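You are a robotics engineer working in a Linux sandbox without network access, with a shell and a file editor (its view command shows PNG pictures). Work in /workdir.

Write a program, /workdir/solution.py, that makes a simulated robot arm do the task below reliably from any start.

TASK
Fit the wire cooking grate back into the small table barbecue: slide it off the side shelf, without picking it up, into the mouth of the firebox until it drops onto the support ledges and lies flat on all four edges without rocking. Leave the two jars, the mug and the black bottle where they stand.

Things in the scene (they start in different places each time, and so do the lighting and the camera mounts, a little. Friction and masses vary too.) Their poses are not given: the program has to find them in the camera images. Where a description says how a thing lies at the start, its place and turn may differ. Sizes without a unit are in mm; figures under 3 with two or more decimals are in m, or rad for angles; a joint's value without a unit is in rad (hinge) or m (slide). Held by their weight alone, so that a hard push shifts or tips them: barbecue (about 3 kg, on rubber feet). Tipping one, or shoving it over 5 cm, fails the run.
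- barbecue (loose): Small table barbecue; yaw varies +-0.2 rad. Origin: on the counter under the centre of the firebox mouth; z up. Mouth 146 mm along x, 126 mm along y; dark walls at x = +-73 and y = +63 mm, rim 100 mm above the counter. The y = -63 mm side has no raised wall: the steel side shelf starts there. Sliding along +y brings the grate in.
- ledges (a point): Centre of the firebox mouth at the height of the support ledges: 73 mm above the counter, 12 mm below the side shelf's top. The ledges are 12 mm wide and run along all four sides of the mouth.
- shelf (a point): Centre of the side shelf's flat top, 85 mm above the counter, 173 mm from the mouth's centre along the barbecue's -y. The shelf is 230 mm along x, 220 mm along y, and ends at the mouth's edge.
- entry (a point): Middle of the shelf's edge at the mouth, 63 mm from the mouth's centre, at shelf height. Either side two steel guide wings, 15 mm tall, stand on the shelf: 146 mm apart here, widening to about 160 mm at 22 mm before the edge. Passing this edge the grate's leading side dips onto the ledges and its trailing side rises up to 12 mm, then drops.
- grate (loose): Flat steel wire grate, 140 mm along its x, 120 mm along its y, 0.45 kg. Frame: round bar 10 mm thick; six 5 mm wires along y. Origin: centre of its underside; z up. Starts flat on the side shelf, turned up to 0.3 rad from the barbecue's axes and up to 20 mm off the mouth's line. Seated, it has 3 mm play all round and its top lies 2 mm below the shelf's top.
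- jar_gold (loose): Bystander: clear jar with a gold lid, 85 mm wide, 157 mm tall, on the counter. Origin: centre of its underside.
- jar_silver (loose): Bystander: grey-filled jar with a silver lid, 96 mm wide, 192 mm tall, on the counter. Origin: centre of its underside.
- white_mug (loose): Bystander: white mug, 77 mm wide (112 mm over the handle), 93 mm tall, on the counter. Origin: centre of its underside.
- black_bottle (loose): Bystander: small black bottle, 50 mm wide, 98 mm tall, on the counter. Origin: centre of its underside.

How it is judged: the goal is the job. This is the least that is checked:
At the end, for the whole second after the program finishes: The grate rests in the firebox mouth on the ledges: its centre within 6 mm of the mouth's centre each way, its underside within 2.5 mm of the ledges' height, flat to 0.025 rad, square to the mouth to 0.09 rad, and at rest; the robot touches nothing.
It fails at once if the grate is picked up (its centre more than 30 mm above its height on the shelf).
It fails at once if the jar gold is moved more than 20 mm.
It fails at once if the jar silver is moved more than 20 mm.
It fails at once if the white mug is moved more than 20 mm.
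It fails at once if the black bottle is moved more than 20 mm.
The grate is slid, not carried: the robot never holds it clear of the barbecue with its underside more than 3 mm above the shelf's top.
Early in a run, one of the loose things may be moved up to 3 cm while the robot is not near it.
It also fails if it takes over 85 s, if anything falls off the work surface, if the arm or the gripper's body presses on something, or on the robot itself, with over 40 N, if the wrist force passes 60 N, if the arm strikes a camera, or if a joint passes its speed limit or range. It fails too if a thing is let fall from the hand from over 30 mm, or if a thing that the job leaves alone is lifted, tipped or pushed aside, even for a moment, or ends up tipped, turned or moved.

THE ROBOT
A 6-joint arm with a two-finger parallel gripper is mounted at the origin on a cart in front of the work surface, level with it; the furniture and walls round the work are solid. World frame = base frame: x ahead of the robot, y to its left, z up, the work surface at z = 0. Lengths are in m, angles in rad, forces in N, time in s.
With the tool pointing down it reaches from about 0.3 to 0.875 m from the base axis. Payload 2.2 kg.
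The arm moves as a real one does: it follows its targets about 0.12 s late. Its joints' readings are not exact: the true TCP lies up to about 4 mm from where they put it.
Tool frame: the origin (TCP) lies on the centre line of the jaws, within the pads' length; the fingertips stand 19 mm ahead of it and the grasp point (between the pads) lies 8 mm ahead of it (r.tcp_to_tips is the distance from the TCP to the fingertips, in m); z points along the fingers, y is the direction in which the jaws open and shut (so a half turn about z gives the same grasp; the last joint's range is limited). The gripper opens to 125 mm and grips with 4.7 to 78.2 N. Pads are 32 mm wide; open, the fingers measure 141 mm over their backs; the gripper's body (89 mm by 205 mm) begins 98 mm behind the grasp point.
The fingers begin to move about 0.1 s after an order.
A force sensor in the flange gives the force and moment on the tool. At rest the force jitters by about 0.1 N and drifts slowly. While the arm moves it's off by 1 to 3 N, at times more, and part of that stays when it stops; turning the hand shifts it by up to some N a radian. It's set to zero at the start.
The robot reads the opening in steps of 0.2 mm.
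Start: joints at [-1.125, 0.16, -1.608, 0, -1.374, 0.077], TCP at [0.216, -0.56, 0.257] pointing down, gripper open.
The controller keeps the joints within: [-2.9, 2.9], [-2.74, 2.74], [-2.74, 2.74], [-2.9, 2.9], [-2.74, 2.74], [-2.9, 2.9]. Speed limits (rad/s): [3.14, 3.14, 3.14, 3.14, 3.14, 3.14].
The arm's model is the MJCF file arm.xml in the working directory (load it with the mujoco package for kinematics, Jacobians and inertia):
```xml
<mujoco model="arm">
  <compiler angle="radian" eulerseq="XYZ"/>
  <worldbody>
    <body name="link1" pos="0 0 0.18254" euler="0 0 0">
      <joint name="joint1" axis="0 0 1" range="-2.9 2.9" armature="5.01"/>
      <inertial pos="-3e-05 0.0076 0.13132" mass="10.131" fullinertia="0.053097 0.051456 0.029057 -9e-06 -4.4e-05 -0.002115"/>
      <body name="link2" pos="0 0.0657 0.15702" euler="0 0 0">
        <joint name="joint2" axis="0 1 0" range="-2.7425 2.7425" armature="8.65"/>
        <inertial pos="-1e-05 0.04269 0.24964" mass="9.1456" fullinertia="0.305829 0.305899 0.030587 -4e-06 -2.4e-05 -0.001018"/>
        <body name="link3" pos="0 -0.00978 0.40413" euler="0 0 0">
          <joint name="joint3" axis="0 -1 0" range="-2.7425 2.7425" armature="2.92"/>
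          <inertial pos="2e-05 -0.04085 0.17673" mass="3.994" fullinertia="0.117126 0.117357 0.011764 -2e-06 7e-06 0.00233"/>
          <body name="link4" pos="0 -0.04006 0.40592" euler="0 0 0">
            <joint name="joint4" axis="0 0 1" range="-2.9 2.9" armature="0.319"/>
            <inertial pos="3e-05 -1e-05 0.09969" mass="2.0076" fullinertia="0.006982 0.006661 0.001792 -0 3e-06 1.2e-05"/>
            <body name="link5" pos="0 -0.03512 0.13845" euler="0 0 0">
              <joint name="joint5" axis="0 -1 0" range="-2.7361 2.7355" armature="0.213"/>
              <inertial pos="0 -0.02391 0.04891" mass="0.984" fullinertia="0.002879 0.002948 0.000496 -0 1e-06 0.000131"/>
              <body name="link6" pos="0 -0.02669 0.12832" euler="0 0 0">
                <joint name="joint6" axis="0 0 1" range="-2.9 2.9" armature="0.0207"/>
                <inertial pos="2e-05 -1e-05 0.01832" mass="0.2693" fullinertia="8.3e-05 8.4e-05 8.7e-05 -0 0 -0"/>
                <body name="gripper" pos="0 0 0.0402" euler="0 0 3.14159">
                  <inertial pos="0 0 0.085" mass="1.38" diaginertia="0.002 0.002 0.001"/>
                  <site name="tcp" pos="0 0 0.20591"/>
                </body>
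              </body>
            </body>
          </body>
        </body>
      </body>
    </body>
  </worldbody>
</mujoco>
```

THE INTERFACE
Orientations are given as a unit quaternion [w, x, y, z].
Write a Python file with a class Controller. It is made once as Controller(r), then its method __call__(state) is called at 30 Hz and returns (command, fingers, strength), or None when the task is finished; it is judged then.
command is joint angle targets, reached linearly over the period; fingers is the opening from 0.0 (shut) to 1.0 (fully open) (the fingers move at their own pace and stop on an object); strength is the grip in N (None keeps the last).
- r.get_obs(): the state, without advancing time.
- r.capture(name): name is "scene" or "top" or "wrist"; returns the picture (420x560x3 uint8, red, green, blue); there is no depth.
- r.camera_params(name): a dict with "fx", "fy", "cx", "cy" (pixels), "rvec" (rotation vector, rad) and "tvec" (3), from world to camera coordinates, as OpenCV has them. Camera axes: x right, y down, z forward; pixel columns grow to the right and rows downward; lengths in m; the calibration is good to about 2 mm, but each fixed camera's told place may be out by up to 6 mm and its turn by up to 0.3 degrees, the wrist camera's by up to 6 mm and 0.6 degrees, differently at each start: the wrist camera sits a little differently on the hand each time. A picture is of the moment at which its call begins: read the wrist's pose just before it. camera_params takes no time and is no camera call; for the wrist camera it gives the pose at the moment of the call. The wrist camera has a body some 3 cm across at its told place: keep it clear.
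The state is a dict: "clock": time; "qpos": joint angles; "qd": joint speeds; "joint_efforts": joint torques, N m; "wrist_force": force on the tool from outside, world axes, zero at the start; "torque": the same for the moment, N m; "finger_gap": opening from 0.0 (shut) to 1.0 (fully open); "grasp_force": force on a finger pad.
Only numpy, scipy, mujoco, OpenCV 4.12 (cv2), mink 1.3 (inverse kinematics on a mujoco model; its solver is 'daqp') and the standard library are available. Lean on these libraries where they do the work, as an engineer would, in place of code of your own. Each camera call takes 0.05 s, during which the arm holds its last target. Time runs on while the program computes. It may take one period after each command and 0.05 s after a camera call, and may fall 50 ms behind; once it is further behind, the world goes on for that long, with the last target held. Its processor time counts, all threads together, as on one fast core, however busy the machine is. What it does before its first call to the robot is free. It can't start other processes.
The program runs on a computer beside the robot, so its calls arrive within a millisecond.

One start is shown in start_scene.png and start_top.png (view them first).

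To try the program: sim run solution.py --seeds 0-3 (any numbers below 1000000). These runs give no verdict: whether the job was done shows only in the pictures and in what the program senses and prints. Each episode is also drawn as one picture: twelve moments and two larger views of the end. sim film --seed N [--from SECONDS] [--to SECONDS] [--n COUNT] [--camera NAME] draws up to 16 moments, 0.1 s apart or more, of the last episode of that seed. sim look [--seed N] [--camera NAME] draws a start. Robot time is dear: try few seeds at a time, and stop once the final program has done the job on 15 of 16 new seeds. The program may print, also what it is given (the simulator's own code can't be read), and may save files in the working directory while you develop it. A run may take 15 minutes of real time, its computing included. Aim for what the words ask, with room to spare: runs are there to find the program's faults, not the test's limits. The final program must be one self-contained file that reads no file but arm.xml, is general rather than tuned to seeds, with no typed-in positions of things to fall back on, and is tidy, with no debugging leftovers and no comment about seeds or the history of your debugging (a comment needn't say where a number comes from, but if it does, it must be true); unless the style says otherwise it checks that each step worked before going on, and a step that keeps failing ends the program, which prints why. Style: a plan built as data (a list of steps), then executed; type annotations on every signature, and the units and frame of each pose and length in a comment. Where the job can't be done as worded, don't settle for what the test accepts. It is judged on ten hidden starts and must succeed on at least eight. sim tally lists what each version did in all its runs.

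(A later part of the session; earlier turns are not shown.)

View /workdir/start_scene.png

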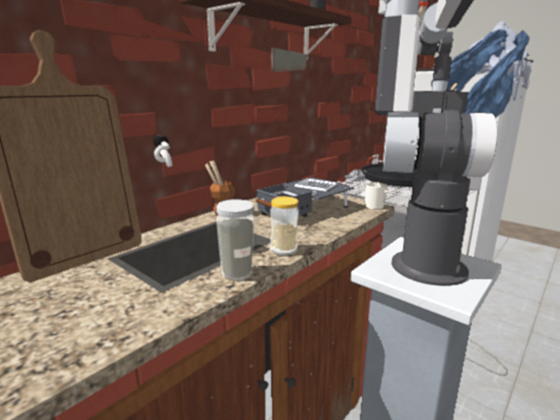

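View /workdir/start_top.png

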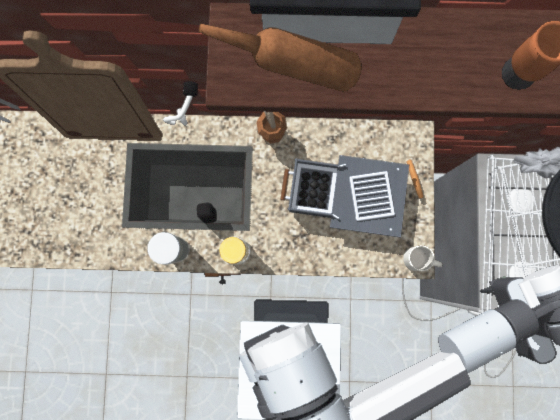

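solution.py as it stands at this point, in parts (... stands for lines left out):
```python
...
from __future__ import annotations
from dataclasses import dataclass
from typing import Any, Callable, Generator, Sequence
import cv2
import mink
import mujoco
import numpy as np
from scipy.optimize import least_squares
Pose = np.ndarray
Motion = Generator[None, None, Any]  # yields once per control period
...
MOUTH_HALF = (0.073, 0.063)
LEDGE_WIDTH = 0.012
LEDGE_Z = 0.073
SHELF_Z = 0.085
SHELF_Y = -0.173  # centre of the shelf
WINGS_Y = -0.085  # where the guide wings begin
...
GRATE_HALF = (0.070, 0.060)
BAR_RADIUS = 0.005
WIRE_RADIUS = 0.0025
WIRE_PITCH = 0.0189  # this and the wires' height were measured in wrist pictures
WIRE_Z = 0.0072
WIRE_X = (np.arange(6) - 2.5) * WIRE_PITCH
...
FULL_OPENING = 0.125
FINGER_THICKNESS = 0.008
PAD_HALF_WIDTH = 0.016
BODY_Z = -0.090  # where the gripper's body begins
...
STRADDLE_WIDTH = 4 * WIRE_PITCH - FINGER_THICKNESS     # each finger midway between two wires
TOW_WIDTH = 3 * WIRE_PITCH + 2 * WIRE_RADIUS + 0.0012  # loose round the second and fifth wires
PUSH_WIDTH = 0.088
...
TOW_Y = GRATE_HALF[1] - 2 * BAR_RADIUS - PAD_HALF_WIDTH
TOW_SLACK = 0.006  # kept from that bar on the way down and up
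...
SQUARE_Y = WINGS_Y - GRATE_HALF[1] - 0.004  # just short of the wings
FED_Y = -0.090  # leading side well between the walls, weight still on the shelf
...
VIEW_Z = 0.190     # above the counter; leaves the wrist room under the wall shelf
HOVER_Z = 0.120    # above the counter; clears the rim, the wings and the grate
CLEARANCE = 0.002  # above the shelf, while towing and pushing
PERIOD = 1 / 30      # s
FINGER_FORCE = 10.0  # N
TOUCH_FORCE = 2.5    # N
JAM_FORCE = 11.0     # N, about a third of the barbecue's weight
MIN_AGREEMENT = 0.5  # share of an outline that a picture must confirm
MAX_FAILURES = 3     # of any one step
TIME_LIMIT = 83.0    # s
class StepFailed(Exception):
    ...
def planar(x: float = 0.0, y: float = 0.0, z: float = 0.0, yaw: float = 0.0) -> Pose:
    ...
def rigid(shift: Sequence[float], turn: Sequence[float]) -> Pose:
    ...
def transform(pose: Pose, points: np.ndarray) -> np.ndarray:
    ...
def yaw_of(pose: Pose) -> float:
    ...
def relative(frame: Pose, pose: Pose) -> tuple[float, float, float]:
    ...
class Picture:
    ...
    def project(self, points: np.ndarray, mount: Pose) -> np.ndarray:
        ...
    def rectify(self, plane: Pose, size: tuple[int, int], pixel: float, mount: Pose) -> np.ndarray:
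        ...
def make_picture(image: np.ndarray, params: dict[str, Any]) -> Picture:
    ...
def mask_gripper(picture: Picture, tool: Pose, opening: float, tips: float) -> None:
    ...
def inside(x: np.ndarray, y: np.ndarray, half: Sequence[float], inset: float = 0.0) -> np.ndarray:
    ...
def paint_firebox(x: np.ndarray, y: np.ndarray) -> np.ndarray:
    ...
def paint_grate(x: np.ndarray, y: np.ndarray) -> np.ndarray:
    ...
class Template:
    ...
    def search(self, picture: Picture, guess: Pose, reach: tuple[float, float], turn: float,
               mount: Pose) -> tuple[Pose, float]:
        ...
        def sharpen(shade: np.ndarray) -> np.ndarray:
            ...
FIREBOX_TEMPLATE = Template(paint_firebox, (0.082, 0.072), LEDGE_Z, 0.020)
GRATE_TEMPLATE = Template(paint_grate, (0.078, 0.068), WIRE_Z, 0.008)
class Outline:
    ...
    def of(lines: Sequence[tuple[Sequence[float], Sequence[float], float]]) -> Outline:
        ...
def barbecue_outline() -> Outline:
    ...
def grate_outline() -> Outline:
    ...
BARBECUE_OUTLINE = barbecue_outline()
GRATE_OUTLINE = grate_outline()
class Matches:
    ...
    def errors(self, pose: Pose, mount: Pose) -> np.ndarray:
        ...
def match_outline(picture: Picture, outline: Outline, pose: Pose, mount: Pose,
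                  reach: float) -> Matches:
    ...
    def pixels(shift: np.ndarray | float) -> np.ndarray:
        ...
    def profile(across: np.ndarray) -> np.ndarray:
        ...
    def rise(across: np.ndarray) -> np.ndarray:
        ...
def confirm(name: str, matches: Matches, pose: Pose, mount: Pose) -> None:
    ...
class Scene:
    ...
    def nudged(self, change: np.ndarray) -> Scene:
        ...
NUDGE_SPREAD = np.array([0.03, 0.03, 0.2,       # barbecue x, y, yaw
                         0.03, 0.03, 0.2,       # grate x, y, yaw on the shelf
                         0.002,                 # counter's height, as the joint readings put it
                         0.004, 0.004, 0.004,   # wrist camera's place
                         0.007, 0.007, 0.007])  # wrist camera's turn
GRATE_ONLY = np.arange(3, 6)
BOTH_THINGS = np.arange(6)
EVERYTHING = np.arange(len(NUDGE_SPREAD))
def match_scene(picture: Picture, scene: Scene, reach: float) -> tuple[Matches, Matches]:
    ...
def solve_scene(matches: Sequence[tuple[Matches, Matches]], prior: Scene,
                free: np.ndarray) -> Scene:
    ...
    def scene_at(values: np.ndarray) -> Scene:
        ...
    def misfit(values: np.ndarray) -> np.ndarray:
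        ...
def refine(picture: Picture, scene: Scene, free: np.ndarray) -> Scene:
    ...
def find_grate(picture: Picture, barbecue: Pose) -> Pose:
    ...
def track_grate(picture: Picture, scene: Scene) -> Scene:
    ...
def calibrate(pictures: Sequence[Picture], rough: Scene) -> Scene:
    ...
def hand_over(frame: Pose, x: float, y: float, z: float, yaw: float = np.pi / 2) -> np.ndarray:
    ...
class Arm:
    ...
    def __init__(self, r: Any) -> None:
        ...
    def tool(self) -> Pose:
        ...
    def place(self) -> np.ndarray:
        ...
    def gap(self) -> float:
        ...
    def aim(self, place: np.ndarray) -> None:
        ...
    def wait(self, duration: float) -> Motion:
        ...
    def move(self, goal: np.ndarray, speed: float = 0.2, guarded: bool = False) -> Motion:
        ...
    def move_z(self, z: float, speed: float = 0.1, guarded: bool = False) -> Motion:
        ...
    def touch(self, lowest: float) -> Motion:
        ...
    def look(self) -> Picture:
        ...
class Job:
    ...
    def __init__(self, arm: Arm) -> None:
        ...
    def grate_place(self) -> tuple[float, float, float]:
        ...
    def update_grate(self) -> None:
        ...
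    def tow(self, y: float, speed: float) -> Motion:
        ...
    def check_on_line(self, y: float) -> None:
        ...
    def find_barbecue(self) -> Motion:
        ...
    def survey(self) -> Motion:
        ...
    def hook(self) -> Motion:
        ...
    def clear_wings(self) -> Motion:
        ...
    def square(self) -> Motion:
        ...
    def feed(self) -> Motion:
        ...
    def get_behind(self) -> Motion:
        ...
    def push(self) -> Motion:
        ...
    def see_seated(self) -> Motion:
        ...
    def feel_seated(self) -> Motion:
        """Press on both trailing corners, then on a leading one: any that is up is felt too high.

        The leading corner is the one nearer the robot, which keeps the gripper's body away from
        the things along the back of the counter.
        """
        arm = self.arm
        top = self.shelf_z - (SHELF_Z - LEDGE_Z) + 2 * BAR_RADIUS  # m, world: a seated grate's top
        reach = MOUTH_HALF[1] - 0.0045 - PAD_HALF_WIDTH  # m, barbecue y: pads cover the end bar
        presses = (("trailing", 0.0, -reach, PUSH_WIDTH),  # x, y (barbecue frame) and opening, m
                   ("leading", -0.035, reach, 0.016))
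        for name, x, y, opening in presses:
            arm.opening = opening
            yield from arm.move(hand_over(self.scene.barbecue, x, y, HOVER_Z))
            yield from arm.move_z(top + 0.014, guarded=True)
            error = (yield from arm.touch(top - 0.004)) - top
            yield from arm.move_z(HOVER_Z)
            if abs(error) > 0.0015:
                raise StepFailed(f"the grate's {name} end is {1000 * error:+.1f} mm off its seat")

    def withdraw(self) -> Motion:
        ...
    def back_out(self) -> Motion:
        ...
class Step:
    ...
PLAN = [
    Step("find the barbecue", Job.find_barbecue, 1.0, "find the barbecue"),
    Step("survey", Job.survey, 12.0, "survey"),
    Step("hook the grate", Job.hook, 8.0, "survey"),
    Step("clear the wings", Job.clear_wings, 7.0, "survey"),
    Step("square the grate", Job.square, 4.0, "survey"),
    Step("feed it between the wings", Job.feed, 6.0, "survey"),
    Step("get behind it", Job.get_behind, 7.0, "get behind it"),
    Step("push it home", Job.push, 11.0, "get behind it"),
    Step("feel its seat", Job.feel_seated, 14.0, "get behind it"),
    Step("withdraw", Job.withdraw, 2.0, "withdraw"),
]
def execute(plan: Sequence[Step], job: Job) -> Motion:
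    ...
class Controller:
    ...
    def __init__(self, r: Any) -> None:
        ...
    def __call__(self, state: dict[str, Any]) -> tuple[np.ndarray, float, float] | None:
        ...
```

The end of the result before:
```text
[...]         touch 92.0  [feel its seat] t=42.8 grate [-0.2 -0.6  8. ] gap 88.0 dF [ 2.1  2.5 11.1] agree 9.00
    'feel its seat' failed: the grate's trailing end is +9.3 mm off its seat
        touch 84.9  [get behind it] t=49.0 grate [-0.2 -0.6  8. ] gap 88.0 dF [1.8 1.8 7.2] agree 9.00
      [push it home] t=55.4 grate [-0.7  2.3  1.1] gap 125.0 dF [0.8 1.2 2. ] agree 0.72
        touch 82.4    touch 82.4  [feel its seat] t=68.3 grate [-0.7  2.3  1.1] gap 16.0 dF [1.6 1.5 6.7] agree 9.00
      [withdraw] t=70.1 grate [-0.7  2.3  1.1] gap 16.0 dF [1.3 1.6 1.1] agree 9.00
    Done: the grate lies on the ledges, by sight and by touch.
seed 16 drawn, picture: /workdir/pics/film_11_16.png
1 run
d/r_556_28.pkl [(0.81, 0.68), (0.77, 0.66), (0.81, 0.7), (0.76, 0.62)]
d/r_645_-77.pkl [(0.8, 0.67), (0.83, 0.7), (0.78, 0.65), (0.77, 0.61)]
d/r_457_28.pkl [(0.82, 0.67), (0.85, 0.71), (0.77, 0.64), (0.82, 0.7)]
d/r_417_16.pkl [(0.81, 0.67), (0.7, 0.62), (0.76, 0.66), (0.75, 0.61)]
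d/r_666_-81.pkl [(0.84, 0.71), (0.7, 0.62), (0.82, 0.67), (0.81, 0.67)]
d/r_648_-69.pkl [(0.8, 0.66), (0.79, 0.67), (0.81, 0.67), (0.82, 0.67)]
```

```bash
cd /workdir; sed -i 's/arm.move_z(top + 0.014, guarded=True)/arm.move_z(top + 0.016, guarded=True)/' solution.py; awk 'length>100{print FILENAME": "FNR}' solution.py; python -m pyflakes solution.py 2>&1 | head; sed -n '1,85p;290,720p' solution.py
```

```text
"""Slide the cooking grate off the barbecue's side shelf into the firebox.

The top camera finds the barbecue roughly. Several wrist pictures then fix the barbecue, the grate
and the wrist camera's own mounting. The fingertips go down between the wires and tow the grate by
its leading bar, square and centred, in between the guide wings. They never clamp it, so its weight
stays on the shelf. Then they get behind it and push its trailing bar until it drops onto the
ledges. Last, the seat is checked by sight and by touch.

Units are m, rad, N and s. Frames:
  world     the robot's base frame, as the joint readings give it;
  barbecue  origin on the counter under the mouth's centre, z up, the shelf towards -y;
  grate     origin at the centre of its underside, z up, wires along y;
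  tool      origin at the TCP, z along the fingers, y along the jaws, wrist camera on the +x side.
A Pose is a 4x4 matrix that takes points from a thing's own frame to the world frame.
"""
from __future__ import annotations

from dataclasses import dataclass
from typing import Any, Callable, Generator, Sequence

import cv2
import mink
import mujoco
import numpy as np
from scipy.optimize import least_squares

Pose = np.ndarray
Motion = Generator[None, None, Any]  # yields once per control period

# Barbecue, m, barbecue frame.
MOUTH_HALF = (0.073, 0.063)
LEDGE_WIDTH = 0.012
LEDGE_Z = 0.073
SHELF_Z = 0.085
SHELF_Y = -0.173  # centre of the shelf
WINGS_Y = -0.085  # where the guide wings begin

# Grate, m, grate frame.
GRATE_HALF = (0.070, 0.060)
BAR_RADIUS = 0.005
WIRE_RADIUS = 0.0025
WIRE_PITCH = 0.0189  # this and the wires' height were measured in wrist pictures
WIRE_Z = 0.0072
WIRE_X = (np.arange(6) - 2.5) * WIRE_PITCH

# Gripper, m, tool frame.
FULL_OPENING = 0.125
FINGER_THICKNESS = 0.008
PAD_HALF_WIDTH = 0.016
BODY_Z = -0.090  # where the gripper's body begins

# Openings of the jaws, m.
STRADDLE_WIDTH = 4 * WIRE_PITCH - FINGER_THICKNESS     # each finger midway between two wires
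TOW_WIDTH = 3 * WIRE_PITCH + 2 * WIRE_RADIUS + 0.0012  # loose round the second and fifth wires
PUSH_WIDTH = 0.088

# The hand's place along the grate's y when the pads meet the inside of an end bar, m.
TOW_Y = GRATE_HALF[1] - 2 * BAR_RADIUS - PAD_HALF_WIDTH
TOW_SLACK = 0.006  # kept from that bar on the way down and up

# Where the grate's centre is towed to, m, along the barbecue's y.
SQUARE_Y = WINGS_Y - GRATE_HALF[1] - 0.004  # just short of the wings
FED_Y = -0.090  # leading side well between the walls, weight still on the shelf

# Heights of the fingertips, m.
VIEW_Z = 0.190     # above the counter; leaves the wrist room under the wall shelf
HOVER_Z = 0.120    # above the counter; clears the rim, the wings and the grate
CLEARANCE = 0.002  # above the shelf, while towing and pushing

PERIOD = 1 / 30      # s
FINGER_FORCE = 10.0  # N
TOUCH_FORCE = 2.5    # N
JAM_FORCE = 11.0     # N, about a third of the barbecue's weight
MIN_AGREEMENT = 0.5  # share of an outline that a picture must confirm
MAX_FAILURES = 3     # of any one step
TIME_LIMIT = 83.0    # s


class StepFailed(Exception):
    """A step did not have the effect it should."""


# ---------------------------------------------------------------------------------- geometry

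def planar(x: float = 0.0, y: float = 0.0, z: float = 0.0, yaw: float = 0.0) -> Pose:
        where = (centre[:, None, None] + across[:, :, None, None] * normal[:, None, None]
                 + np.linspace(-1, 1, 7)[:, None] * along[:, None, None])
        where = where.reshape(len(centre), -1, 2).astype(np.float32)
        shade = cv2.remap(picture.shade, where, None, cv2.INTER_LINEAR,
                          borderMode=cv2.BORDER_REPLICATE)
        return shade.reshape(*across.shape, -1).mean(axis=2)

    def rise(across: np.ndarray) -> np.ndarray:
        return (profile(across + 1.0) - profile(across - 1.0)) / level

    trials = np.linspace(-reach, reach, 31) * scale[:, None]
    level = profile(trials).mean(axis=1, keepdims=True)  # evens out light and shadow
    half = (outline.radius * scale)[:, None]
    up = np.maximum(rise(trials - half), 0.0)
    down = np.maximum(-rise(trials + half), 0.0)
    score = np.where(half > 0, np.sqrt(up * down), up)
    peak = score.max(axis=1, keepdims=True)
    near = np.abs(trials - np.take_along_axis(trials, score.argmax(axis=1)[:, None], 1)) < 1.5
    weight = np.maximum(score - 0.6 * peak, 0.0) * near + 1e-9
    shift = np.sum(weight * trials, axis=1) / weight.sum(axis=1)

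    rows, columns = picture.shade.shape
    column, row = np.clip(centre, 0, (columns - 1, rows - 1)).astype(int).T
    in_view = (row > 10) & (column > 10) & (column < columns - 10) & picture.clear[row, column]
    found = in_view & (peak[:, 0] > 0.12)
    offset = np.sum(centre * normal, axis=1) + shift
    return Matches(picture, outline.centre[found], normal[found], offset[found], int(in_view.sum()))


def confirm(name: str, matches: Matches, pose: Pose, mount: Pose) -> None:
    """Enough of the pieces in view must lie within 1.5 pixels of where the pose puts them."""
    share = np.sum(np.abs(matches.errors(pose, mount)) < 1.5) / max(matches.sought, 1)
    if share < MIN_AGREEMENT:
        raise StepFailed(f"the wrist picture confirms only {share:.0%} of the {name}'s outline")


@dataclass
class Scene:
    """What is known of the things and of the wrist camera."""
    barbecue: Pose  # world frame
    grate: Pose     # world frame
    mount: Pose     # the true wrist camera in the frame of the told one

    def nudged(self, change: np.ndarray) -> Scene:
        """The scene after a small change; NUDGE_SPREAD gives the order of the entries."""
        barbecue = self.barbecue @ planar(change[0], change[1], change[6], change[2])
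        grate = (barbecue @ np.linalg.inv(self.barbecue) @ self.grate
                 @ planar(change[3], change[4], 0.0, change[5]))
        return Scene(barbecue, grate, self.mount @ rigid(change[7:10], change[10:13]))


# Expected size of each unknown of the fit, m and rad.
NUDGE_SPREAD = np.array([0.03, 0.03, 0.2,       # barbecue x, y, yaw
                         0.03, 0.03, 0.2,       # grate x, y, yaw on the shelf
                         0.002,                 # counter's height, as the joint readings put it
                         0.004, 0.004, 0.004,   # wrist camera's place
                         0.007, 0.007, 0.007])  # wrist camera's turn
GRATE_ONLY = np.arange(3, 6)
BOTH_THINGS = np.arange(6)
EVERYTHING = np.arange(len(NUDGE_SPREAD))


def match_scene(picture: Picture, scene: Scene, reach: float) -> tuple[Matches, Matches]:
    """Matches of the barbecue and of the grate, up to `reach` m from where the scene has them."""
    return (match_outline(picture, BARBECUE_OUTLINE, scene.barbecue, scene.mount, reach),
            match_outline(picture, GRATE_OUTLINE, scene.grate, scene.mount, reach))


def solve_scene(matches: Sequence[tuple[Matches, Matches]], prior: Scene,
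                free: np.ndarray) -> Scene:
    """Robust least squares over the `free` entries of a nudge to the prior."""
    def scene_at(values: np.ndarray) -> Scene:
        change = np.zeros(len(NUDGE_SPREAD))
        change[free] = values * NUDGE_SPREAD[free]
        return prior.nudged(change)

    def misfit(values: np.ndarray) -> np.ndarray:
        scene = scene_at(values)
        parts = [values]
        for barbecue, grate in matches:
            parts += [barbecue.errors(scene.barbecue, scene.mount),
                      grate.errors(scene.grate, scene.mount)]
        return np.concatenate(parts)

    values = np.zeros(len(free))
    for loss in ("soft_l1", "cauchy"):
        values = least_squares(misfit, values, loss=loss, f_scale=0.7, ftol=1e-4, max_nfev=25).x
    return scene_at(values)


def refine(picture: Picture, scene: Scene, free: np.ndarray) -> Scene:
    """Fit a scene that is already right to a few mm to one picture."""
    for reach in (0.006, 0.003):
        scene = solve_scene([match_scene(picture, scene, reach)], scene, free)
    return scene


def find_grate(picture: Picture, barbecue: Pose) -> Pose:
    """Search the whole shelf for the grate. Both poses are in the world frame."""
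    guess = barbecue @ planar(0.0, SHELF_Y, SHELF_Z)
    return GRATE_TEMPLATE.search(picture, guess, (0.06, 0.08), 0.48, np.eye(4))[0]


def track_grate(picture: Picture, scene: Scene) -> Scene:
    """Shift the whole scene so that its grate lies where this picture shows it."""
    grate, _ = GRATE_TEMPLATE.search(picture, scene.grate, (0.024, 0.024), 0.03, scene.mount)
    barbecue = grate @ np.linalg.inv(scene.grate) @ scene.barbecue
    return refine(picture, Scene(barbecue, grate, scene.mount), BOTH_THINGS)


def calibrate(pictures: Sequence[Picture], rough: Scene) -> Scene:
    """Fit the things and the wrist camera's mounting to all the pictures at once."""
    matches = [match_scene(picture, track_grate(picture, rough), 0.003) for picture in pictures]
    scene = solve_scene(matches, rough, EVERYTHING)
    for picture in pictures:
        barbecue, grate = match_scene(picture, scene, 0.003)
        confirm("barbecue", barbecue, scene.barbecue, scene.mount)
        confirm("grate", grate, scene.grate, scene.mount)
    return scene


# ------------------------------------------------------------------------------------ motion

def hand_over(frame: Pose, x: float, y: float, z: float, yaw: float = np.pi / 2) -> np.ndarray:
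    """Hand place over x, y (m) of a frame, with the fingertips z (m) above the counter.

    A hand place is the fingertips' x, y, z (m) and the tool's yaw (rad) in the world frame, with
    the tool pointing down. The default yaw puts the jaws along the frame's x, the camera to +y.
    """
    return np.array([*transform(frame, np.array([x, y, 0.0]))[:2], z, yaw_of(frame) + yaw])


class Arm:
    """Straight moves of the downward-pointing hand, watched by the force sensor."""

    def __init__(self, r: Any) -> None:
        self.r = r
        model = mujoco.MjModel.from_xml_path("arm.xml")
        self.commanded = mink.Configuration(model)
        self.measured = mink.Configuration(model)
        self.task = mink.FrameTask("tcp", "site", position_cost=1.0, orientation_cost=0.3)
        self.limits = [mink.ConfigurationLimit(model)]
        self.state: dict[str, Any] = r.get_obs()
        self.commanded.update(np.array(self.state["qpos"]))
        self.target = self.place()   # hand place, world frame
        self.opening = FULL_OPENING  # m, commanded

    def tool(self) -> Pose:
        """The tool's measured pose, world frame."""
        self.measured.update(np.array(self.state["qpos"]))
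        return self.measured.get_transform_frame_to_world("tcp", "site").as_matrix()

    def place(self) -> np.ndarray:
        """The measured hand place, world frame."""
        tool = self.tool()
        return np.array([*transform(tool, np.array([0, 0, self.r.tcp_to_tips])), yaw_of(tool)])

    def gap(self) -> float:
        """The measured opening of the jaws, m."""
        return self.state["finger_gap"] * FULL_OPENING

    def aim(self, place: np.ndarray) -> None:
        """Set the joint targets for a hand place (world frame) close to the last one."""
        tool = planar(*place) @ rigid((0, 0, self.r.tcp_to_tips), (np.pi, 0, 0))
        self.task.set_target(mink.SE3.from_matrix(tool))
        for _ in range(2):
            step = mink.solve_ik(self.commanded, [self.task], 1.0, "daqp", 1e-8, limits=self.limits)
            self.commanded.integrate_inplace(step, 1.0)
        self.target = place

    def wait(self, duration: float) -> Motion:
        """Hold still for `duration` s; returns the mean wrist force (N, world frame)."""
        forces = []
        for _ in range(round(duration / PERIOD)):
            yield
            forces.append(self.state["wrist_force"])
        return np.mean(forces, axis=0)

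    def move(self, goal: np.ndarray, speed: float = 0.2, guarded: bool = False) -> Motion:
        """Go to a hand place (world frame) at up to `speed` m/s; if guarded, give up on a jam."""
        zero = (yield from self.wait(0.1)) if guarded else None
        start = self.target
        span = goal - start
        cruise = max(np.linalg.norm(span[:3]) / speed, abs(span[3]) / min(10 * speed, 1.4), 0.1)
        ramp = np.hanning(round(min(0.3 + 2 * speed, 2 * cruise + 0.2) / PERIOD))
        pace = np.convolve(np.ones(int(np.ceil(cruise / PERIOD))), ramp)
        shares = np.cumsum(pace) / pace.sum()
        for share in [*shares, *np.ones(round(0.3 / PERIOD))]:
            self.aim(start + share * span)
            yield
            if guarded and np.linalg.norm(self.state["wrist_force"] - zero) > JAM_FORCE:
                self.aim(self.place())
                raise StepFailed("the hand met too much resistance")
        miss = np.linalg.norm(self.place()[:3] - goal[:3])
        if miss > 0.004:
            raise StepFailed(f"the hand stopped {1000 * miss:.0f} mm from its goal")

    def move_z(self, z: float, speed: float = 0.1, guarded: bool = False) -> Motion:
        """Take the fingertips straight up or down to z (m, world frame)."""
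        yield from self.move(np.array([*self.target[:2], z, self.target[3]]), speed, guarded)

    def touch(self, lowest: float) -> Motion:
        """Creep down, no lower than `lowest`; returns the height of contact (m, world frame)."""
        zero = yield from self.wait(0.15)
        while self.target[2] > lowest:
            self.aim(self.target - (0, 0, 0.006 * PERIOD, 0))
            yield
            if self.state["wrist_force"][2] - zero[2] > TOUCH_FORCE:
                yield from self.wait(0.2)
                held = yield from self.wait(0.1)
                if held[2] - zero[2] > TOUCH_FORCE:
                    return float(self.place()[2])
        raise StepFailed("the fingertips felt nothing where a surface should be")

    def look(self) -> Picture:
        """A wrist picture, with the gripper masked."""
        self.state = self.r.get_obs()
        params = self.r.camera_params("wrist")
        picture = make_picture(self.r.capture("wrist"), params)
        mask_gripper(picture, self.tool(), self.gap(), self.r.tcp_to_tips)
        return picture


# ----------------------------------------------------------------------------------- the job

class Job:
    """The actions of the plan. Each checks its own effect and raises StepFailed if it is wrong."""

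    def __init__(self, arm: Arm) -> None:
        self.arm = arm
        self.scene: Scene
        self.shelf_z = SHELF_Z  # m, world frame; replaced by the height that the fingertips feel

    def grate_place(self) -> tuple[float, float, float]:
        """The grate's x, y (m) and yaw (rad) in the barbecue frame."""
        return relative(self.scene.barbecue, self.scene.grate)

    def update_grate(self) -> None:
        """Correct the grate's pose, already known to a few mm, from a fresh wrist picture."""
        picture = self.arm.look()
        scene = refine(picture, self.scene, GRATE_ONLY)
        confirm("grate", match_scene(picture, scene, 0.003)[1], scene.grate, scene.mount)
        self.scene = scene

    def tow(self, y: float, speed: float) -> Motion:
        """Tow the grate, at `speed` m/s, square onto the mouth's line at y (m, barbecue frame)."""
        goal = self.scene.barbecue @ planar(0.0, y, SHELF_Z)
        yield from self.arm.move(hand_over(goal, 0.0, TOW_Y, self.shelf_z + CLEARANCE), speed, True)
        self.scene.grate = goal

    def check_on_line(self, y: float) -> None:
        """The grate must be seen at y (m, barbecue frame), square, its leading bar centred."""
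        self.update_grate()
        seen_x, seen_y, yaw = self.grate_place()
        across = seen_x - GRATE_HALF[1] * np.sin(yaw)  # m, barbecue x of the leading bar's middle
        if abs(across) > 0.003 or abs(seen_y - y) > 0.005 or abs(yaw) > 0.06:
            raise StepFailed(f"the grate lies {1000 * across:.1f}, {1000 * (seen_y - y):.1f} mm "
                             f"and {yaw:.3f} rad from where it was towed")

    def find_barbecue(self) -> Motion:
        """Find the firebox in the top camera's picture."""
        yield
        r = self.arm.r
        picture = make_picture(r.capture("top"), r.camera_params("top"))
        reachable = planar(0.59, 0.0)  # m, world frame: middle of the arm's reach, straight ahead
        barbecue, score = FIREBOX_TEMPLATE.search(picture, reachable, (0.27, 0.35), 0.3, np.eye(4))
        if score < 0.45:
            raise StepFailed(f"no firebox in the top picture (best correlation {score:.2f})")
        self.scene = Scene(barbecue, barbecue @ planar(0.0, SHELF_Y, SHELF_Z), np.eye(4))

    def survey(self) -> Motion:
        """Look from three sides and from close by; the turns reveal the camera's mounting."""
        arm, barbecue, mount = self.arm, self.scene.barbecue, np.eye(4)
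        arm.opening = FULL_OPENING
        pictures = []
        for y, yaw in ((-0.11, -np.pi / 2), (-0.13, 0.0), (-0.15, np.pi / 2)):  # m, rad, barbecue
            yield from arm.move(hand_over(barbecue, 0.0, y, VIEW_Z, yaw), 0.3)
            yield from arm.wait(0.15)
            pictures.append(arm.look())

        overview = pictures[1]
        barbecue, _ = FIREBOX_TEMPLATE.search(overview, barbecue, (0.05, 0.05), 0.21, mount)
        rough = Scene(barbecue, find_grate(overview, barbecue), mount)
        self.scene = calibrate(pictures, refine(overview, rough, BOTH_THINGS))

        yield from arm.move(hand_over(self.scene.grate, 0.0, 0.0, HOVER_Z + 0.015), 0.25)
        yield from arm.wait(0.15)
        self.scene = calibrate([*pictures, arm.look()], self.scene)

    def hook(self) -> Motion:
        """Lower the fingertips between the wires, just inside the leading bar."""
        arm = self.arm
        arm.opening = STRADDLE_WIDTH
        yield from arm.move(hand_over(self.scene.grate, 0.0, TOW_Y - TOW_SLACK, HOVER_Z))
        self.update_grate()
        yield from arm.move(hand_over(self.scene.grate, 0.0, TOW_Y - TOW_SLACK, SHELF_Z + 0.016),
                            0.04, guarded=True)
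        height = yield from arm.touch(SHELF_Z - 0.007)
        if height > SHELF_Z + 0.005:
            raise StepFailed("the fingertips landed on the wires")
        self.shelf_z = height
        yield from arm.move_z(height + CLEARANCE)

    def clear_wings(self) -> Motion:
        """If a corner is too near the wings to turn, tow the grate back by its trailing bar."""
        _, y, yaw = self.grate_place()
        front = y + GRATE_HALF[1] * np.cos(yaw) + GRATE_HALF[0] * abs(np.sin(yaw))  # m, barbecue y
        if front < WINGS_Y - 0.002:
            return
        z = self.shelf_z + CLEARANCE
        self.scene.grate = self.scene.grate @ planar(y=WINGS_Y - 0.008 - front)
        yield from self.arm.move(hand_over(self.scene.grate, 0.0, -TOW_Y, z), 0.035, guarded=True)
        yield from self.arm.move(hand_over(self.scene.grate, 0.0, TOW_Y - TOW_SLACK, z), 0.05, True)
        self.update_grate()

    def square(self) -> Motion:
        """Close in on the wires and slide the grate square onto the mouth's line."""
        self.arm.opening = TOW_WIDTH
        yield from self.arm.wait(0.3)
        yield from self.tow(SQUARE_Y, 0.025)
        self.check_on_line(SQUARE_Y)

    def feed(self) -> Motion:
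        """Tow the grate's leading side in between the wings and take the fingers out."""
        yield from self.tow(FED_Y, 0.025)
        self.arm.opening = STRADDLE_WIDTH
        yield from self.arm.move(hand_over(self.scene.grate, 0.0, TOW_Y - TOW_SLACK,
                                           self.shelf_z + CLEARANCE), 0.03)
        yield from self.arm.move_z(HOVER_Z)
        self.check_on_line(FED_Y)

    def get_behind(self) -> Motion:
        """Stand the fingertips just above the shelf, behind the grate's trailing bar."""
        arm = self.arm
        trailing = min(self.grate_place()[1] - GRATE_HALF[1], -MOUTH_HALF[1])  # m, barbecue y
        arm.opening = PUSH_WIDTH
        yield from arm.move(hand_over(self.scene.barbecue, 0.0, trailing - 0.008 - PAD_HALF_WIDTH,
                                      HOVER_Z))
        yield from arm.move_z(self.shelf_z + 0.014, guarded=True)
        height = yield from arm.touch(self.shelf_z - 0.004)
        if height > self.shelf_z + 0.003:
            raise StepFailed("the fingertips landed on something other than the shelf")
        self.shelf_z = height
        yield from arm.move_z(height + CLEARANCE)

    def push(self) -> Motion:
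        """Push the trailing bar over the shelf's edge, then look whether the grate is in."""
        arm, barbecue = self.arm, self.scene.barbecue
        z = self.shelf_z + CLEARANCE
        end = -GRATE_HALF[1] - PAD_HALF_WIDTH  # m, barbecue y: the pads at a centred grate's edge
        yield from arm.move(hand_over(barbecue, 0.0, end - 0.012, z), 0.025, guarded=True)
        yield from arm.move(hand_over(barbecue, 0.0, end, z), 0.008, guarded=True)
        yield from arm.move(hand_over(barbecue, 0.0, end - 0.006, z), 0.02, guarded=True)
        yield from arm.move_z(HOVER_Z)
        yield from self.see_seated()

    def see_seated(self) -> Motion:
        """From above, the grate must be seen centred and square in the mouth."""
        arm, scene = self.arm, self.scene
        arm.opening = FULL_OPENING
        yield from arm.move(hand_over(scene.barbecue, 0.0, -0.06, HOVER_Z + 0.03))
        yield from arm.wait(0.15)
        scene.grate, _ = GRATE_TEMPLATE.search(arm.look(), scene.barbecue @ planar(z=LEDGE_Z),
                                               (0.008, 0.03), 0.06, scene.mount)
        self.update_grate()
        x, y, yaw = self.grate_place()
        if max(abs(x), abs(y)) > 0.006 or abs(yaw) > 0.06:
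            raise StepFailed(f"the grate lies {1000 * x:.1f}, {1000 * y:.1f} mm off centre, "
                             f"turned {yaw:.3f} rad")

    def feel_seated(self) -> Motion:
        """Press on both trailing corners, then on a leading one: any that is up is felt too high.

        The leading corner is the one nearer the robot, which keeps the gripper's body away from
        the things along the back of the counter.
        """
        arm = self.arm
        top = self.shelf_z - (SHELF_Z - LEDGE_Z) + 2 * BAR_RADIUS  # m, world: a seated grate's top
        reach = MOUTH_HALF[1] - 0.0045 - PAD_HALF_WIDTH  # m, barbecue y: pads cover the end bar
        presses = (("trailing", 0.0, -reach, PUSH_WIDTH),  # x, y (barbecue frame) and opening, m
                   ("leading", -0.035, reach, 0.016))
        for name, x, y, opening in presses:
            arm.opening = opening
            yield from arm.move(hand_over(self.scene.barbecue, x, y, HOVER_Z))
            yield from arm.move_z(top + 0.016, guarded=True)
            error = (yield from arm.touch(top - 0.004)) - top
            yield from arm.move_z(HOVER_Z)
            if abs(error) > 0.0015:
                raise StepFailed(f"the grate's {name} end is {1000 * error:+.1f} mm off its seat")

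    def withdraw(self) -> Motion:
        """Leave the grate at rest, with the hand well above the shelf."""
        yield from self.arm.move(hand_over(self.scene.barbecue, 0.0, -0.10, VIEW_Z - 0.02))

    def back_out(self) -> Motion:
        """After a failure: give the wires room and rise clear of the barbecue."""
        arm = self.arm
        if arm.opening == TOW_WIDTH:
            arm.opening = STRADDLE_WIDTH
        yield from arm.wait(0.3)
        if arm.target[2] < HOVER_Z:
            yield from arm.move_z(HOVER_Z, 0.05)


@dataclass(frozen=True)
class Step:
    """One entry of the plan."""
    name: str
    action: Callable[[Job], Motion]
    duration: float  # s, generous
    resume_at: str   # the step to go back to if this one fails


PLAN = [
    Step("find the barbecue", Job.find_barbecue, 1.0, "find the barbecue"),
    Step("survey", Job.survey, 12.0, "survey"),
    Step("hook the grate", Job.hook, 8.0, "survey"),
    Step("clear the wings", Job.clear_wings, 7.0, "survey"),
    Step("square the grate", Job.square, 4.0, "survey"),
    Step("feed it between the wings", Job.feed, 6.0, "survey"),
    Step("get behind it", Job.get_behind, 7.0, "get behind it"),
    Step("push it home", Job.push, 11.0, "get behind it"),
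    Step("feel its seat", Job.feel_seated, 14.0, "get behind it"),
    Step("withdraw", Job.withdraw, 2.0, "withdraw"),
]


def execute(plan: Sequence[Step], job: Job) -> Motion:
    """Run the steps in order, going back after a failure; a step that keeps failing ends it."""
    names = [step.name for step in plan]
    failures = dict.fromkeys(names, 0)
```

```bash
cd /workdir; sim run solution.py --seeds 1000-1003; sim run solution.py --seeds 1004-1007
```

```text
seed 1000: ran (56.87 s, 0.53 s of it while the program computed)
  peaks (forces smoothed over 0.04 s; joint_speed as a share of its limit): {'wrist_N': 7.32, 'joint_speed': 0.45}
  printed:
    Done: the grate lies on the ledges, by sight and by touch.
seed 1001: ran (57.16 s, 0.53 s of it while the program computed)
  peaks (forces smoothed over 0.04 s; joint_speed as a share of its limit): {'wrist_N': 6.94, 'joint_speed': 0.45}
  printed:
    Done: the grate lies on the ledges, by sight and by touch.
seed 1002: ran (56.93 s, 0.57 s of it while the program computed)
  peaks (forces smoothed over 0.04 s; joint_speed as a share of its limit): {'wrist_N': 7.01, 'joint_speed': 0.45}
  printed:
    Done: the grate lies on the ledges, by sight and by touch.
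seed 1003: ran (57.05 s, 0.58 s of it while the program computed)
  peaks (forces smoothed over 0.04 s; joint_speed as a share of its limit): {'wrist_N': 6.4, 'joint_speed': 0.45}
  printed:
    Done: the grate lies on the ledges, by sight and by touch.
seed 1000 drawn, picture: /workdir/pics/film_15_1000.png
seed 1001 drawn, picture: /workdir/pics/film_15_1001.png
seed 1002 drawn, picture: /workdir/pics/film_15_1002.png
seed 1003 drawn, picture: /workdir/pics/film_15_1003.png
4 run
seed 1004: ran (56.52 s, 0.58 s of it while the program computed)
  peaks (forces smoothed over 0.04 s; joint_speed as a share of its limit): {'wrist_N': 6.48, 'joint_speed': 0.45}
  printed:
    Done: the grate lies on the ledges, by sight and by touch.
seed 1005: ran (56.87 s, 0.6 s of it while the program computed)
  peaks (forces smoothed over 0.04 s; joint_speed as a share of its limit): {'wrist_N': 6.76, 'joint_speed': 0.45}
  printed:
    Done: the grate lies on the ledges, by sight and by touch.
seed 1006: ran (57.18 s, 0.52 s of it while the program computed)
  peaks (forces smoothed over 0.04 s; joint_speed as a share of its limit): {'wrist_N': 7.26, 'joint_speed': 0.45}
  printed:
    Done: the grate lies on the ledges, by sight and by touch.
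seed 1007: ran (57.06 s, 0.56 s of it while the program computed)
  peaks (forces smoothed over 0.04 s; joint_speed as a share of its limit): {'wrist_N': 6.7, 'joint_speed': 0.45}
  printed:
    Done: the grate lies on the ledges, by sight and by touch.
seed 1004 drawn, picture: /workdir/pics/film_19_1004.png
seed 1005 drawn, picture: /workdir/pics/film_19_1005.png
seed 1006 drawn, picture: /workdir/pics/film_19_1006.png
seed 1007 drawn, picture: /workdir/pics/film_19_1007.png
4 run
```

```bash
cd /workdir; sim run solution.py --seeds 1008-1011 | grep -v drawn; sim run solution.py --seeds 1012-1015 | grep -v drawn
python - <<'E'
import cv2,glob,numpy as np
for name,rng in(('m.png',range(1000,1008)),('m2.png',range(1008,1016))):
    ims=[]
    for s in rng:
        a=cv2.imread(glob.glob(f'pics/film_*_{s}.png')[0]); b=np.hstack([a[675:],np.vstack([a[:225,:300],a[450:675,900:]])])
        b=cv2.resize((255*(b/255.)**.7).astype('u1'),None,fx=.7,fy=.7,interpolation=cv2.INTER_AREA); cv2.putText(b,str(s),(5,40),0,.8,(0,255,255),2); ims.append(b)
    cv2.imwrite(name,np.vstack([np.hstack(ims[i:i+2]) for i in range(0,8,2)]))
E
sim tally
```

View /workdir/m.png

View /workdir/m2.png

```text
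seed 1008: ran (56.98 s, 0.51 s of it while the program computed)
  peaks (forces smoothed over 0.04 s; joint_speed as a share of its limit): {'wrist_N': 6.99, 'joint_speed': 0.45}
  printed:
    Done: the grate lies on the ledges, by sight and by touch.
seed 1009: ran (56.78 s, 0.51 s of it while the program computed)
  peaks (forces smoothed over 0.04 s; joint_speed as a share of its limit): {'wrist_N': 6.84, 'joint_speed': 0.45}
  printed:
    Done: the grate lies on the ledges, by sight and by touch.
seed 1010: ran (56.58 s, 0.55 s of it while the program computed)
  peaks (forces smoothed over 0.04 s; joint_speed as a share of its limit): {'wrist_N': 7.46, 'joint_speed': 0.45}
  printed:
    Done: the grate lies on the ledges, by sight and by touch.
seed 1011: ran (56.88 s, 0.52 s of it while the program computed)
  peaks (forces smoothed over 0.04 s; joint_speed as a share of its limit): {'wrist_N': 6.65, 'joint_speed': 0.45}
  printed:
    Done: the grate lies on the ledges, by sight and by touch.
4 run
seed 1012: ran (57.15 s, 0.58 s of it while the program computed)
  peaks (forces smoothed over 0.04 s; joint_speed as a share of its limit): {'wrist_N': 6.33, 'joint_speed': 0.45}
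  printed:
    Done: the grate lies on the ledges, by sight and by touch.
seed 1013: ran (57.11 s, 0.57 s of it while the program computed)
  peaks (forces smoothed over 0.04 s; joint_speed as a share of its limit): {'wrist_N': 7.31, 'joint_speed': 0.45}
  printed:
    Done: the grate lies on the ledges, by sight and by touch.
seed 1014: ran (56.87 s, 0.57 s of it while the program computed)
  peaks (forces smoothed over 0.04 s; joint_speed as a share of its limit): {'wrist_N': 7.64, 'joint_speed': 0.45}
  printed:
    Done: the grate lies on the ledges, by sight and by touch.
seed 1015: ran (57.27 s, 0.57 s of it while the program computed)
  peaks (forces smoothed over 0.04 s; joint_speed as a share of its limit): {'wrist_N': 7.11, 'joint_speed': 0.45}
  printed:
    Done: the grate lies on the ledges, by sight and by touch.
4 run
version 1, probe0.py: 1 runs, on seeds 0; peak wrist force 0 N, highest fall 0 mm, largest shift of a thing to be left alone 0 mm
version 2, probe1.py: 2 runs, on seeds 0,10; peak wrist force 7 N, highest fall 0 mm, largest shift of a thing to be left alone 0 mm
version 3, dbg.py: 2 runs, on seeds 0-1; peak wrist force 7 N, highest fall 1 mm, largest shift of a thing to be left alone 1 mm
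version 4, dbg.py: 4 runs, on seeds 4,41,48,63; peak wrist force 8 N, highest fall 1 mm, largest shift of a thing to be left alone 0 mm
version 5, fa.py: 1 runs, on seeds 10; peak wrist force 6 N, highest fall 0 mm, largest shift of a thing to be left alone 0 mm
version 6, fb.py: 1 runs, on seeds 16; peak wrist force 8 N, highest fall 1 mm, largest shift of a thing to be left alone 0 mm
version 7, solution.py as it stands: 16 runs, on seeds 1000-1015; peak wrist force 8 N, highest fall 1 mm, largest shift of a thing to be left alone 1 mm
```

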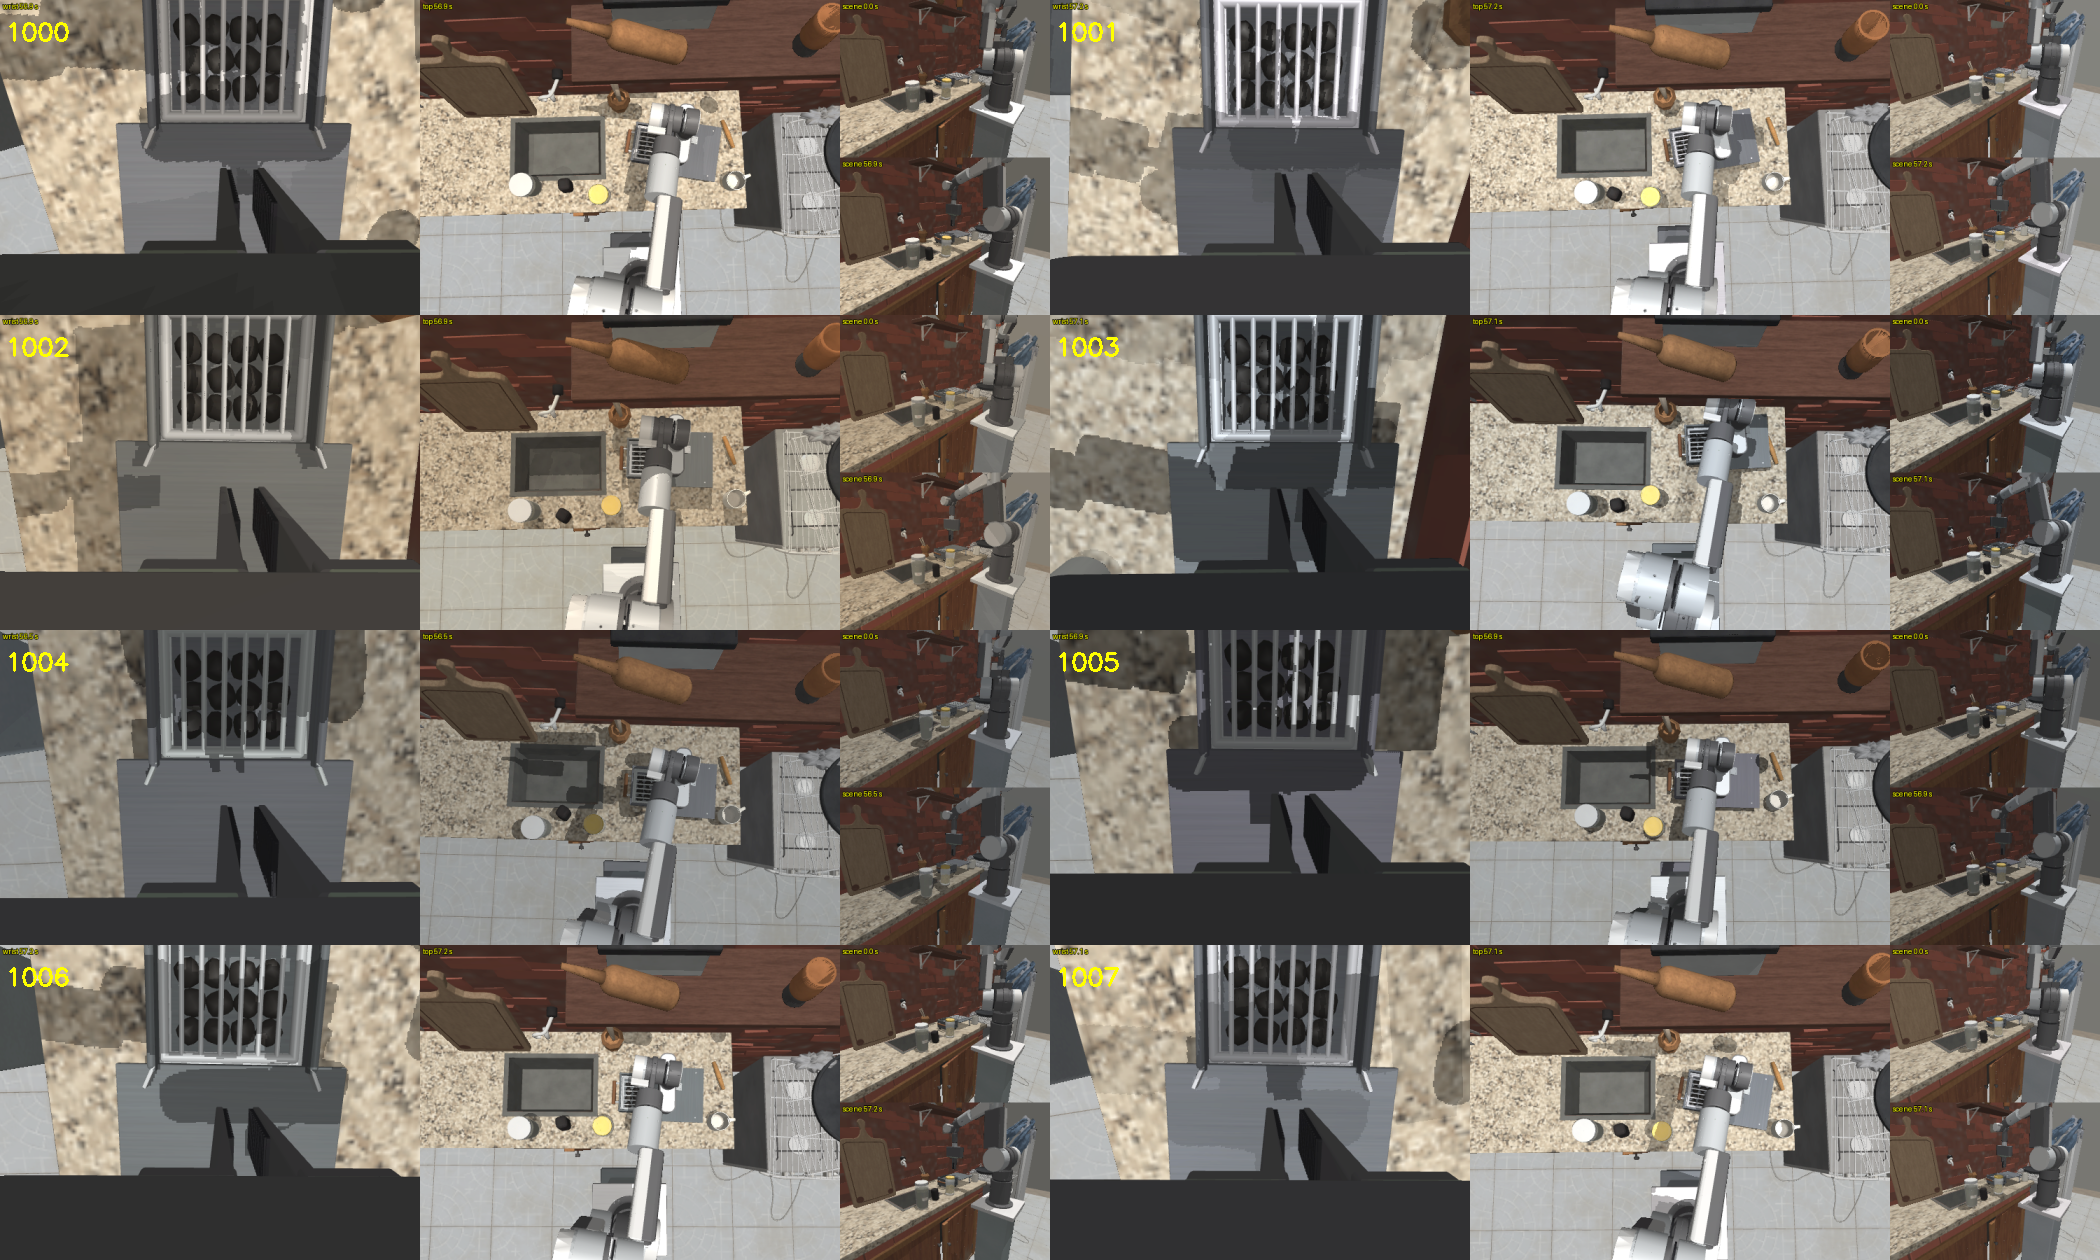

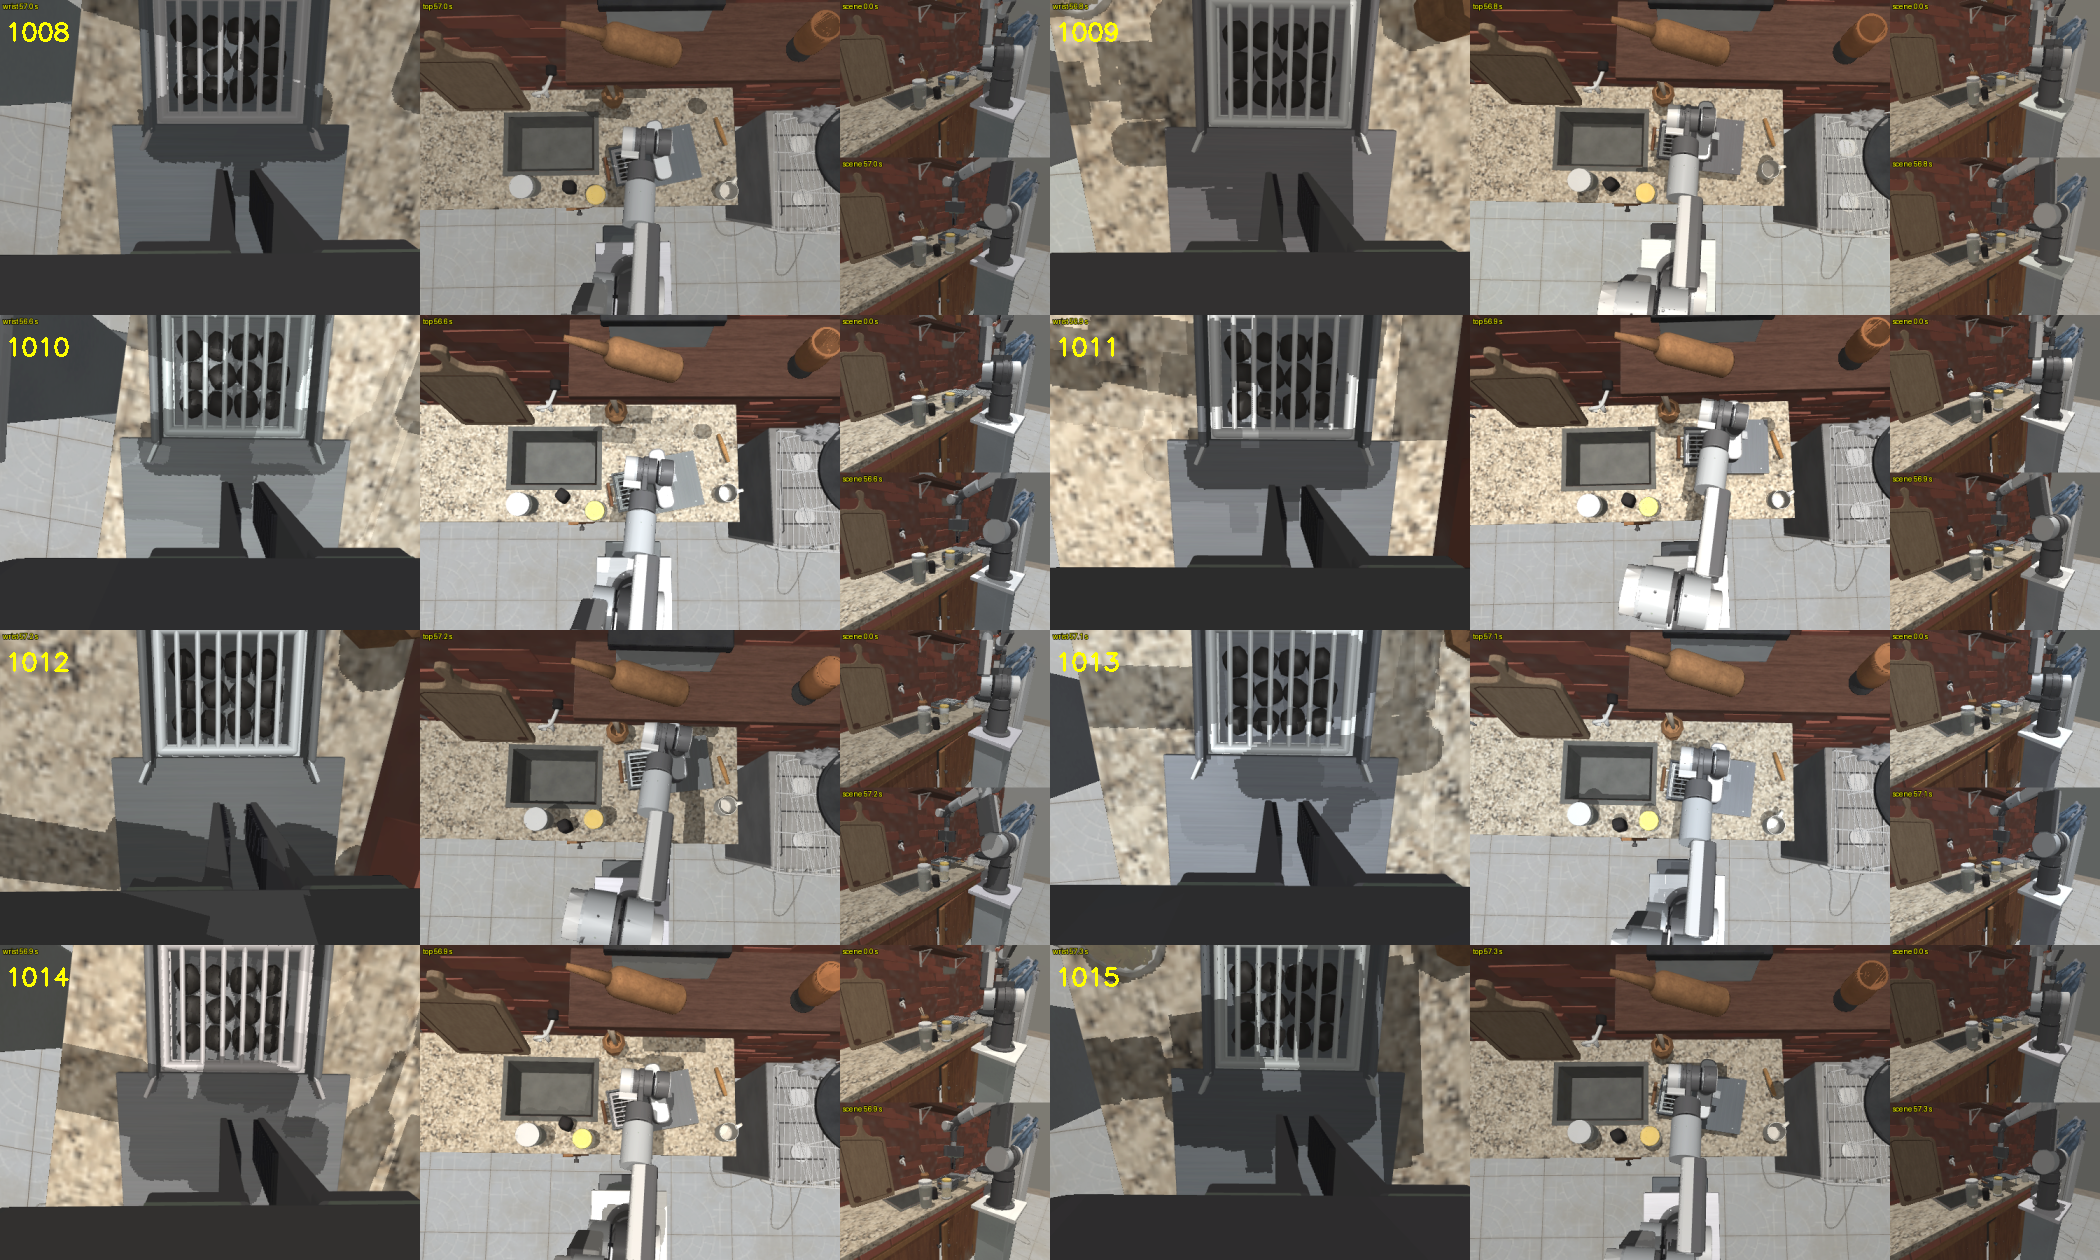

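```bash
cd /workdir; mkdir -p dev; mv probe0.py probe1.py coarse.py u.py t[1-5].py edit.py mkdbg.py dbg.py fa.py fb.py pl.py m.png m2.png d dev/; rm -rf __pycache__; ls; sim tally solution.py | tail -1
```

```text
arm.xml
dev
pics
solution.py
start_scene.png
start_top.png
version 7, solution.py as it stands: 16 runs, on seeds 1000-1015; peak wrist force 8 N, highest fall 1 mm, largest shift of a thing to be left alone 1 mm
```

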